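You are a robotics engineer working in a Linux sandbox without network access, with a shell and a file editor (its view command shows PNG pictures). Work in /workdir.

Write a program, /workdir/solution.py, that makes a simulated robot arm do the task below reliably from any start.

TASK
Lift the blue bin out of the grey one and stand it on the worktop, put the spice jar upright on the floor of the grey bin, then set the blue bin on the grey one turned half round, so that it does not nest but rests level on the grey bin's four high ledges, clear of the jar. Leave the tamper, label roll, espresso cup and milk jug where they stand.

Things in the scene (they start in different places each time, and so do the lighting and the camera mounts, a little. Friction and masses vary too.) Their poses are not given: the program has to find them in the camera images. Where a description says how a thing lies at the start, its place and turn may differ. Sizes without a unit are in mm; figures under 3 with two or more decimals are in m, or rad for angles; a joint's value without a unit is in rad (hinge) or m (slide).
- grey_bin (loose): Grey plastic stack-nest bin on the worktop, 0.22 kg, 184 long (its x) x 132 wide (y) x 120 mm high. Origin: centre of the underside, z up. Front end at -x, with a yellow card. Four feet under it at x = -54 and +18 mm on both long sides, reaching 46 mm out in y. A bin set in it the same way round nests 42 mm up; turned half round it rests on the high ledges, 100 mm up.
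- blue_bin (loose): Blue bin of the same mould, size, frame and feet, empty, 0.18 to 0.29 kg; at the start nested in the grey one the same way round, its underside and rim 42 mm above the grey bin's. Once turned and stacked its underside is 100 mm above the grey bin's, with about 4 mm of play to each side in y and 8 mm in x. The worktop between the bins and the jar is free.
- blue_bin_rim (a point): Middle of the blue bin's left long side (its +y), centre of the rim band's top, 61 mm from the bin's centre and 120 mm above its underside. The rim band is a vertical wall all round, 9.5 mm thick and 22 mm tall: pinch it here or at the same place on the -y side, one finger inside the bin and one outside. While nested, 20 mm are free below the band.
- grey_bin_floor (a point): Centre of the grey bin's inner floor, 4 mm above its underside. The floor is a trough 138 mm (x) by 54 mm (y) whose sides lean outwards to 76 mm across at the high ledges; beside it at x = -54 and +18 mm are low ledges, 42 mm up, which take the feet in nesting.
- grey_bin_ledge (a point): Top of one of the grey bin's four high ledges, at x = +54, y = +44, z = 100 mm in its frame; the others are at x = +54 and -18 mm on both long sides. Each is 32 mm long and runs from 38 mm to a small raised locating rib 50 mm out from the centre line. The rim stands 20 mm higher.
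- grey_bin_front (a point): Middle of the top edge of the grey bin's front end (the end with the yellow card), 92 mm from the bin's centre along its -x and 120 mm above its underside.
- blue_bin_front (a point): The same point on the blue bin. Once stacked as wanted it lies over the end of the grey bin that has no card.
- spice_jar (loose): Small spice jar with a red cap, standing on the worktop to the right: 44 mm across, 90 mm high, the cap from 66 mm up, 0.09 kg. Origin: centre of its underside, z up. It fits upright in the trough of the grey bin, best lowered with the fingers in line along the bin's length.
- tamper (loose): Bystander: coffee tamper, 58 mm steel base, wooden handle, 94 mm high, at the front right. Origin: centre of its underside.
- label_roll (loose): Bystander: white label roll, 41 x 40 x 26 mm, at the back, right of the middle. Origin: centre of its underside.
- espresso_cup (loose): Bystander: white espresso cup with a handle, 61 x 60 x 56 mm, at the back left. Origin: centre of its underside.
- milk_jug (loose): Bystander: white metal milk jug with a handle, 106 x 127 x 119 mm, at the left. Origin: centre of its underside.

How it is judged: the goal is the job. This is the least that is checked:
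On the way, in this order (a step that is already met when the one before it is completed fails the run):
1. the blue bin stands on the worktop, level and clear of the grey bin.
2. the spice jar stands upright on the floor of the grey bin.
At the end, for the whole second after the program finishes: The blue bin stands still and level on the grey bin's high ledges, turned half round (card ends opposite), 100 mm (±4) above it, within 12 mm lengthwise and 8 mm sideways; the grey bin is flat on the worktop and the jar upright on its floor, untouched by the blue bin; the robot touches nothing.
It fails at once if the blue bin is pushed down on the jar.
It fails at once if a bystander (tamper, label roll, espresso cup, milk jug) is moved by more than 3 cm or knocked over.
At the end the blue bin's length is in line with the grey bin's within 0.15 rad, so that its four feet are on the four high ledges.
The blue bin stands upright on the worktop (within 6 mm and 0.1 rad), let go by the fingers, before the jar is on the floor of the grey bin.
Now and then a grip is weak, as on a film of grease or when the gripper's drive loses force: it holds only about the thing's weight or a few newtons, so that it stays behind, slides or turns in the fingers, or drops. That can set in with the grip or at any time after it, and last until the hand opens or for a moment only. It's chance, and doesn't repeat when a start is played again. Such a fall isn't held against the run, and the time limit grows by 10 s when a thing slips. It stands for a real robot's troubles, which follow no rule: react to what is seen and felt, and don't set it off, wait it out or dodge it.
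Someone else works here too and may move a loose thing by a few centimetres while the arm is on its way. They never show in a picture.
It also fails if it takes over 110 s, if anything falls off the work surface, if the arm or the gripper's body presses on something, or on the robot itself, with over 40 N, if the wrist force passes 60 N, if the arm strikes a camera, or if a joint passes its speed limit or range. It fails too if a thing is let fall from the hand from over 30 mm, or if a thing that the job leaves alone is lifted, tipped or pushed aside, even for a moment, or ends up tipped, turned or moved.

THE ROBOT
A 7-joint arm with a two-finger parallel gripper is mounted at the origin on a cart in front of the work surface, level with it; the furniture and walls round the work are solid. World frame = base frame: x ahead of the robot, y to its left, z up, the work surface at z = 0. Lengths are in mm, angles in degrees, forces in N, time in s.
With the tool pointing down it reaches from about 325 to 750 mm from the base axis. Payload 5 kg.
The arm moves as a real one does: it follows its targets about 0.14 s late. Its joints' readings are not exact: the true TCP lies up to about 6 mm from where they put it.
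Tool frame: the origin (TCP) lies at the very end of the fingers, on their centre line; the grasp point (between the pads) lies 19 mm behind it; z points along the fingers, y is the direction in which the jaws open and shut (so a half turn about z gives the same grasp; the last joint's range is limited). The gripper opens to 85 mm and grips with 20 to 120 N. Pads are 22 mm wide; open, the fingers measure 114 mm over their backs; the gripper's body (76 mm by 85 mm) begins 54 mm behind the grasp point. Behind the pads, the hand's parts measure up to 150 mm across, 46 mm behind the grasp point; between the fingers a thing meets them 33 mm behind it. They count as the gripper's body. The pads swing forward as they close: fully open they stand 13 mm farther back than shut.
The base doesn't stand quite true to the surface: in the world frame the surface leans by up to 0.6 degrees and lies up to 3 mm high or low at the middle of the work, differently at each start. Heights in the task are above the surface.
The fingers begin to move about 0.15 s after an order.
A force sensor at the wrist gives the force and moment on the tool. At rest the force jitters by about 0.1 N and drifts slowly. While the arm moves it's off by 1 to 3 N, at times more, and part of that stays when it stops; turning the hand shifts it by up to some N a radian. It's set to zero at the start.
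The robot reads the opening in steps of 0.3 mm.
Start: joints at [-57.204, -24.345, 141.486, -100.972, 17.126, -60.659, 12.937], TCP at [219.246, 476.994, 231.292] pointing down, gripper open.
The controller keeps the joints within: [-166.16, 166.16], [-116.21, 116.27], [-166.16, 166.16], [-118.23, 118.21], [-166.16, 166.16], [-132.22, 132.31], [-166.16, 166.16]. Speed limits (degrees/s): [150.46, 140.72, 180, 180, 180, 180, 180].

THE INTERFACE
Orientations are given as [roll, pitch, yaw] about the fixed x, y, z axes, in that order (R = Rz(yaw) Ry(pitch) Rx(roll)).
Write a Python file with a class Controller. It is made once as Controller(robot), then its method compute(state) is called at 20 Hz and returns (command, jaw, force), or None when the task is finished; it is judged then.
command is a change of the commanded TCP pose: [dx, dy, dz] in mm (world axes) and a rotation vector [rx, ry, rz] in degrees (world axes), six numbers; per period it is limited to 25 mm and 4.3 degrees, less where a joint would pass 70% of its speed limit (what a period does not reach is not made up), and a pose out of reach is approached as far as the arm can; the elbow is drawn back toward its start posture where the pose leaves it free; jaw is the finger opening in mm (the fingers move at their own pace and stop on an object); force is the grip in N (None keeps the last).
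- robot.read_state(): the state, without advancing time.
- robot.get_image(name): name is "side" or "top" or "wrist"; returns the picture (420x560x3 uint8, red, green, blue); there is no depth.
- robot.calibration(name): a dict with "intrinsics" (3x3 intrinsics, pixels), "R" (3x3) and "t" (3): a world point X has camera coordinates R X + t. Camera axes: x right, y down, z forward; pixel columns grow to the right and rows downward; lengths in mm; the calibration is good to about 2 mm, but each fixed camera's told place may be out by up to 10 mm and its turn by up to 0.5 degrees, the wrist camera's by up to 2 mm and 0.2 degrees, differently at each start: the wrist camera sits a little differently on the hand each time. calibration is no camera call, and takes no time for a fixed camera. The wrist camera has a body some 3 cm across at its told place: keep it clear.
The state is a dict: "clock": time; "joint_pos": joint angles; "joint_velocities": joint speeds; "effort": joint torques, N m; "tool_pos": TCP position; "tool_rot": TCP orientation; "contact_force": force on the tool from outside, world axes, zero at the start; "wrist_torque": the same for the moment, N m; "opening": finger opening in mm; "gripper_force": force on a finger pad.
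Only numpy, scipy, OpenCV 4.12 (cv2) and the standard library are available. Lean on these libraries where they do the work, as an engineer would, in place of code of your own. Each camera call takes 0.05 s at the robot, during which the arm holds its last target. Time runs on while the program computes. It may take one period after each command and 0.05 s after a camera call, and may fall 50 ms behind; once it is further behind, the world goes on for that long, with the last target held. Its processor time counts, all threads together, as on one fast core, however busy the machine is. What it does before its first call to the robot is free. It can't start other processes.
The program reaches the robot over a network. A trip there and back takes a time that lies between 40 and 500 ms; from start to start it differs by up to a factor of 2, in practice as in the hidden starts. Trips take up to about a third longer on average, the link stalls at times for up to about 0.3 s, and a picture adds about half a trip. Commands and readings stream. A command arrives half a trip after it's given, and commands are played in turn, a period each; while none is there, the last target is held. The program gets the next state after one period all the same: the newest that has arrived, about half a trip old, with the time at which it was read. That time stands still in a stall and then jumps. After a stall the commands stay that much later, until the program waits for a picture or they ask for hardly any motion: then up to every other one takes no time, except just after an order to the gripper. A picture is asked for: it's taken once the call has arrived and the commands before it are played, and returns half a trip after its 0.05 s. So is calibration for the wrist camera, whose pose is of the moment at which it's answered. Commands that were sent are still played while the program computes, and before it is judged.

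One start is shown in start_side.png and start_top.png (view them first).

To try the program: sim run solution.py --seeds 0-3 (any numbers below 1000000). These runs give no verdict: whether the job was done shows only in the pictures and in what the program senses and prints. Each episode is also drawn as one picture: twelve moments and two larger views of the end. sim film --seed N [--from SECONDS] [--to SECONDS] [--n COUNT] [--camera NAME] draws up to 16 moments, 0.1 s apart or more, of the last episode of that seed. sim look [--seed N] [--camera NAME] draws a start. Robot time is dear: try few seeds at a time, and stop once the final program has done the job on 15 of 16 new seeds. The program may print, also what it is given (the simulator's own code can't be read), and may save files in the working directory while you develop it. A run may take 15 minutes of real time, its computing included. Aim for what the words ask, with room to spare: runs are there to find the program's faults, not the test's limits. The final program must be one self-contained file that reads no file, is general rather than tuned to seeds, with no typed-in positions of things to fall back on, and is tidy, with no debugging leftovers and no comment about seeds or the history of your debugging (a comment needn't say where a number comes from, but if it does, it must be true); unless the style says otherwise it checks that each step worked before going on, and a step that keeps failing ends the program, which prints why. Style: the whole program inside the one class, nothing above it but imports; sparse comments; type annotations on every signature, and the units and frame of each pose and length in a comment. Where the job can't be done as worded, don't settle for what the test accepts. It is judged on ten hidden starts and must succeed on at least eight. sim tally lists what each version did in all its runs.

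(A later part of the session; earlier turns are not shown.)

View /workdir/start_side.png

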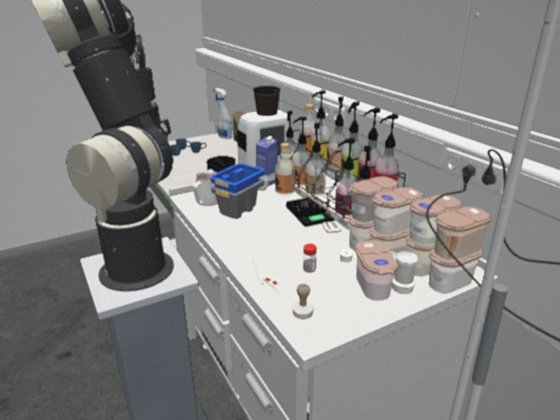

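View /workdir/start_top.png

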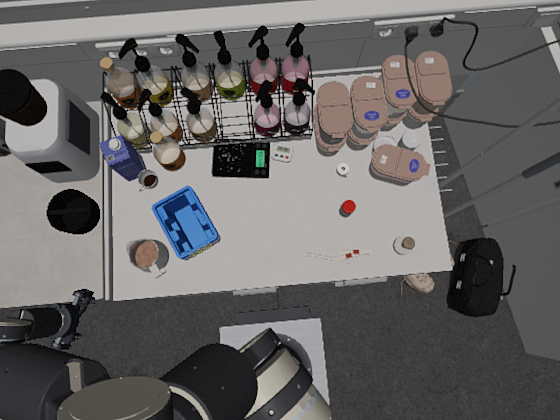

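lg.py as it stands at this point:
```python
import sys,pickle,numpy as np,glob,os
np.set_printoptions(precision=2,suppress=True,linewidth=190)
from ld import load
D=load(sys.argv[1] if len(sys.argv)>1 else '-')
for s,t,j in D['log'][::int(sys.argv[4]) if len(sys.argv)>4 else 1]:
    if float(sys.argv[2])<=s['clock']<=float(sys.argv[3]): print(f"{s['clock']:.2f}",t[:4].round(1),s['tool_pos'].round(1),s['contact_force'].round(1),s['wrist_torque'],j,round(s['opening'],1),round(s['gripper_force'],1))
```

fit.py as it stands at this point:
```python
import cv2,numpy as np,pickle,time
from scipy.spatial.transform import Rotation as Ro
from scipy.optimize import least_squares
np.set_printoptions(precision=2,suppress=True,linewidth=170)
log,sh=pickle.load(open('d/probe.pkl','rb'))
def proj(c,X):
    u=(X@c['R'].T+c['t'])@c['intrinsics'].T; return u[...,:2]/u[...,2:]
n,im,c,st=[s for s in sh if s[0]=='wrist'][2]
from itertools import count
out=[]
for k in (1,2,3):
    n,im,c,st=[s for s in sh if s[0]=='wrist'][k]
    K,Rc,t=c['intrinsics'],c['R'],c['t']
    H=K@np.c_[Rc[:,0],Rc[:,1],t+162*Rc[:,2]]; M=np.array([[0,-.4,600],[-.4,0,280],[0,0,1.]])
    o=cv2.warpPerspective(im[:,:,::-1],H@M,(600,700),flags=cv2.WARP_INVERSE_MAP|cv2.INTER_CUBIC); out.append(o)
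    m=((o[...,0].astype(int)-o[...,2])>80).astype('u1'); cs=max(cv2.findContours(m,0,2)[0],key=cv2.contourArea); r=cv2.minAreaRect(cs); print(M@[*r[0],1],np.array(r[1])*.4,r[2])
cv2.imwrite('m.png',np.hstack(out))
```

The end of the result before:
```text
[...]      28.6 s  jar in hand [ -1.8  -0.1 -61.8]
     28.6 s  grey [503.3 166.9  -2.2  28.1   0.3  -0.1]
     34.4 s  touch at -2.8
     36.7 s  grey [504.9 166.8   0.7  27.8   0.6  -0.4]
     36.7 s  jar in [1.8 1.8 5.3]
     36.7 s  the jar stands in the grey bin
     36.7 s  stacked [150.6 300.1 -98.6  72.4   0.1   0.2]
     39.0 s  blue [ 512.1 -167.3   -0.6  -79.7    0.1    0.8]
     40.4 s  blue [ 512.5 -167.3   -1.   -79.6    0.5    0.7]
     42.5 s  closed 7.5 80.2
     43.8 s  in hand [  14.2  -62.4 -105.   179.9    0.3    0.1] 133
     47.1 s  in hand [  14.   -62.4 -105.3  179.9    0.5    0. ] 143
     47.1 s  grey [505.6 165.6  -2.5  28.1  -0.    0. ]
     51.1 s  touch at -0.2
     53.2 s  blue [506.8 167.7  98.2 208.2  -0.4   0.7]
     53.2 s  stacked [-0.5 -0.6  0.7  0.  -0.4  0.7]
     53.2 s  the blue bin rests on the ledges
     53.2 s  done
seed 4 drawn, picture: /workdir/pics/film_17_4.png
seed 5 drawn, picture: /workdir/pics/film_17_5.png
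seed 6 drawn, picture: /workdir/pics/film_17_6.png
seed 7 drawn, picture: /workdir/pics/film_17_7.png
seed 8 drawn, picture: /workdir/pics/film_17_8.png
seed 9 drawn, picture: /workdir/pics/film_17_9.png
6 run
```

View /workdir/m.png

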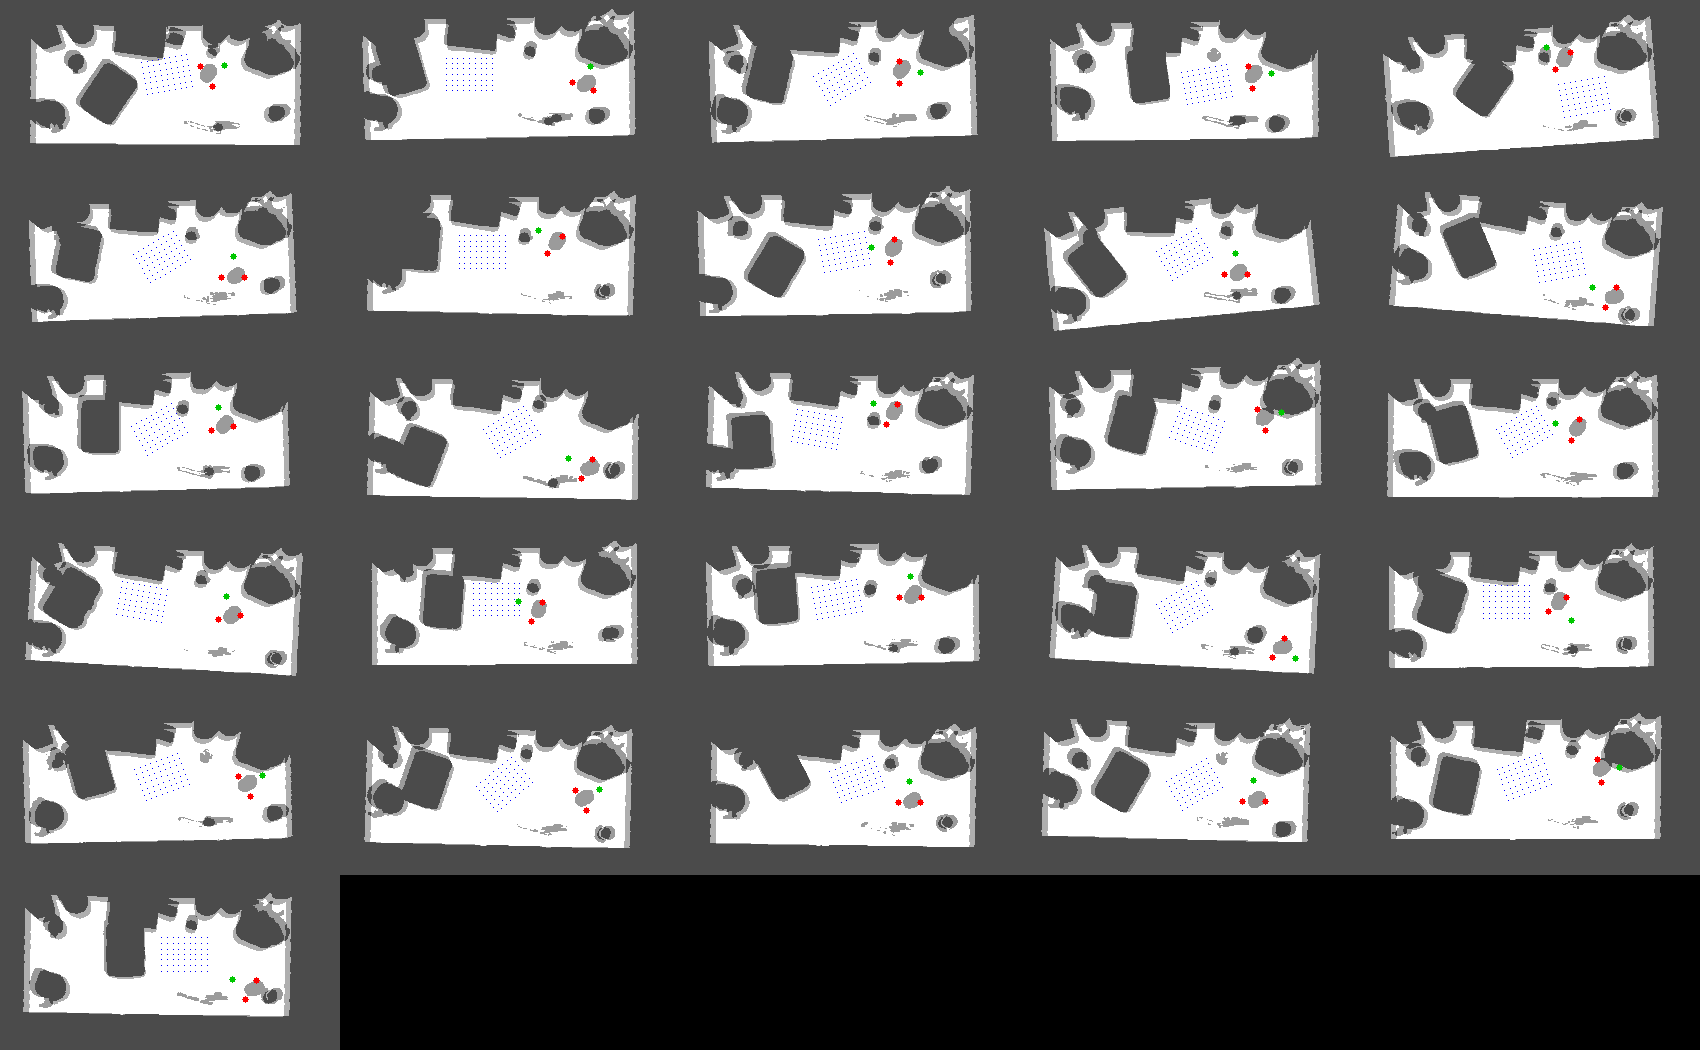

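```bash
cd /workdir; sim film --seed 4 --from 50 --to 56 --n 12 --camera wrist; python3 lg.py 1890713_34 49.8 56 3; python3 - <<'E'
import cv2,pickle,numpy as np
log,sh=pickle.load(open('d/probe.pkl','rb'))
def P(k): return k['intrinsics']@np.c_[k['R'],k['t']]
top,side=sh[0],sh[1]; im=cv2.resize(side[1][:,:,::-1],None,fx=4,fy=4,interpolation=cv2.INTER_CUBIC)
for px in [(427,177),(424,103),(402,167),(345,125)]:
  for z in (100,150,200,250):
    H=P(top[2])@np.array([[1,0,0],[0,1,0],[0,0,z],[0,0,1.]]); w=np.linalg.solve(H,[*px,1]); X=np.r_[w[:2]/w[2],z,1]; u=P(side[2])@X; u=(u[:2]/u[2]*4).astype(int).tolist()
    cv2.circle(im,u,4,(0,0,255),-1); cv2.putText(im,str(z),(u[0]+6,u[1]),0,.6,(0,120,0),2)
cv2.imwrite('m.png',im[600:1350,1250:2200])
E
```

View /workdir/m.png

```text
picture: /workdir/pics/part_1_4.png
49.85 [ 382.6 -303.8  122.8  100.7] [ 382.7 -303.6  118.7] [ 1.4 -0.6 -2. ] [-0.08  0.06  0.02] 0.0 7.5 78.1
50.00 [ 382.6 -303.8  139.5  100.7] [ 382.5 -303.7  118.8] [ 1.4 -0.6 -2.1] [-0.08  0.05 -0.01] 0.0 7.5 78.1
50.15 [ 382.6 -303.8  166.7  100.7] [ 380.6 -304.8  122.4] [ 0.8 -1.6 -4.3] [-0.09  0.08  0.  ] 0.0 7.5 78.1
50.30 [ 382.6 -303.8  195.4  100.7] [ 380.7 -305.   137. ] [-0.   0.2 -3. ] [-0.1   0.08  0.  ] 0.0 7.5 78.1
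50.44 [ 382.6 -303.8  222.6  100.7] [ 381.9 -304.6  161.3] [ 1.4 -1.5 -3.2] [-0.08  0.06  0.  ] 0.0 7.5 78.1
50.61 [ 382.6 -303.8  239.4  100.7] [ 383.4 -303.8  194.1] [ 0.6 -0.2 -2.9] [-0.09  0.07 -0.  ] 0.0 7.5 78.0
50.75 [ 382.6 -303.8  243.3  100.7] [ 383.9 -303.4  220. ] [ 1.  -2.2 -1.5] [-0.08  0.09  0.01] 0.0 7.8 64.5
50.90 [ 383.1 -301.7  243.3  100.1] [ 384.9 -302.7  238.8] [ 1.3 -0.9 -2. ] [-0.09  0.07  0.01] 0.0 8.1 58.4
51.05 [ 386.9 -285.7  243.3   95.7] [ 384.1 -302.6  243.7] [ 1.8 -0.8 -1.6] [-0.09  0.08  0.02] 0.0 8.1 57.7
51.20 [ 396.  -252.6  243.3   86.8] [ 382.3 -303.1  242.9] [ 1.7 -0.8 -2.7] [-0.12  0.06  0.01] 0.0 8.1 56.7
51.34 [ 408.3 -214.2  243.3   76.3] [ 381.8 -293.9  242.5] [-0.4 -1.  -1.7] [-0.17  0.14  0.  ] 0.0 8.1 54.1
51.50 [ 422.6 -176.3  243.3   65.9] [ 391.7 -261.5  243.5] [-0.1 -0.2 -0.8] [-0.11  0.12 -0.01] 0.0 8.1 48.7
51.65 [ 438.8 -139.2  243.3   55.5] [ 407.7 -219.4  244.4] [-0.3  1.3 -1. ] [0.03 0.06 0.  ] 0.0 7.0 83.3
51.80 [ 456.6 -103.3  243.3   45. ] [ 420.8 -180.5  243.6] [-0.1 -0.1 -0.1] [0.05 0.12 0.01] 0.0 7.0 83.3
51.94 [473.1 -68.5 243.3  34.6] [ 435.  -146.9  243.3] [-1.7  2.5 -0.9] [ 0.07  0.11 -0.01] 0.0 7.0 83.3
52.10 [481.8 -34.3 243.3  24.2] [ 453.2 -109.7  243.1] [-0.5  0.2 -1.1] [ 0.12  0.08 -0.02] 0.0 7.0 83.3
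52.25 [484.   -1.  243.3  13.7] [469.6 -75.9 242.7] [ 1.4  0.3 -2.2] [ 0.13  0.02 -0.01] 0.0 7.0 83.3
52.40 [485.7  30.4 243.3   3.3] [479.4 -42.8 242.1] [-0.   0.5 -3.3] [0.15 0.   0.01] 0.0 7.0 83.3
52.54 [487.4  59.8 243.3  -7.1] [482.9 -10.8 242.4] [-0.9  1.2 -1.6] [ 0.1   0.04 -0.04] 0.0 7.0 83.3
52.68 [488.9  87.2 243.3 -17.5] [484.8  20.4 242.7] [-0.1  1.9 -3.7] [ 0.04  0.03 -0.05] 0.0 7.0 83.3
52.85 [489.8 112.3 243.3 -27.8] [486.8  53.6 242.5] [ 1.1  0.9 -1.9] [-0.   -0.01 -0.05] 0.0 7.0 83.3
53.00 [489.8 129.9 243.3 -35.5] [488.4  81.1 242.5] [ 2.3  2.6 -0.4] [-0.03 -0.09 -0.05] 0.0 7.0 83.3
53.15 [489.7 136.  243.3 -38.3] [489.5 106.4 242.4] [-0.6  3.3 -1. ] [ 0.02 -0.07 -0.05] 0.0 7.0 83.4
53.31 [489.7 136.3 243.3 -38.4] [489.9 125.5 242.1] [ 1.2  2.9 -0.7] [-0.07 -0.12 -0.06] 0.0 7.0 83.3
53.44 [489.7 136.3 243.3 -38.4] [489.3 132.7 241.6] [ 1.2  2.2 -0.1] [-0.19 -0.11 -0.06] 0.0 7.0 83.5
53.61 [489.7 136.3 243.3 -38.4] [489.8 135.  242.5] [ 1.7  3.  -0.8] [-0.04 -0.08 -0.05] 0.0 7.0 83.4
54.26 [491.1 130.9 243.3 -39.8] [489.7 135.8 242.7] [ 1.1  3.2 -1.9] [ 0.14 -0.11 -0.03] 0.0 7.0 83.3
54.40 [496.6 108.1 243.3 -45.5] [490.3 134.2 242.7] [ 1.3  2.5 -2. ] [ 0.17 -0.13 -0.03] 0.0 7.0 83.3
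54.54 [504.6  70.3 243.3 -54.7] [490.4 133.  243.1] [ 0.5  4.2 -2.4] [ 0.29 -0.08 -0.04] 0.0 7.0 83.3
54.70 [511.7  29.2 243.3 -64.4] [495.3 115.7 244.6] [ 0.3  5.8 -2.1] [ 0.29 -0.11 -0.04] 0.0 7.0 83.3
54.85 [517.2 -12.6 243.3 -74.2] [502.7  79.7 244.1] [-0.7  3.6 -0.7] [ 0.2  -0.15 -0.05] 0.0 7.0 83.3
55.00 [520.9 -54.9 243.3 -84. ] [510.1  37.  243.8] [ 2.5  2.9 -2.2] [ 0.15 -0.19 -0.04] 0.0 7.0 83.3
55.15 [522.9 -97.4 243.3 -93.7] [516.1  -5.  243.8] [ 4.4  2.7 -4.4] [ 0.13 -0.21 -0.06] 0.0 7.0 83.3
55.29 [ 523.2 -137.4  241.3 -102.9] [520.7 -44.9 244.1] [ 2.1  3.6 -1. ] [ 0.11 -0.24 -0.05] 0.0 7.0 83.3
55.46 [ 522.6 -162.   226.3 -108.6] [523.3 -92.1 244.3] [ 0.9  1.5 -2.5] [ 0.08 -0.23 -0.03] 0.0 7.0 83.3
55.61 [ 522.3 -167.8  195.3 -110. ] [ 523.3 -132.8  242.2] [ 3.7  4.2 -0.3] [ 0.02 -0.21 -0.04] 0.0 7.0 83.3
55.76 [ 522.3 -167.8  164.3 -110. ] [ 522.7 -161.8  229. ] [ 3.6  2.4 -1.6] [-0.07 -0.24 -0.04] 0.0 7.0 83.3
55.90 [ 522.3 -167.8  149.3 -110. ] [ 522.7 -169.2  202.1] [ 2.1  1.2 -2.7] [-0.04 -0.23 -0.04] 0.0 7.0 83.3
```

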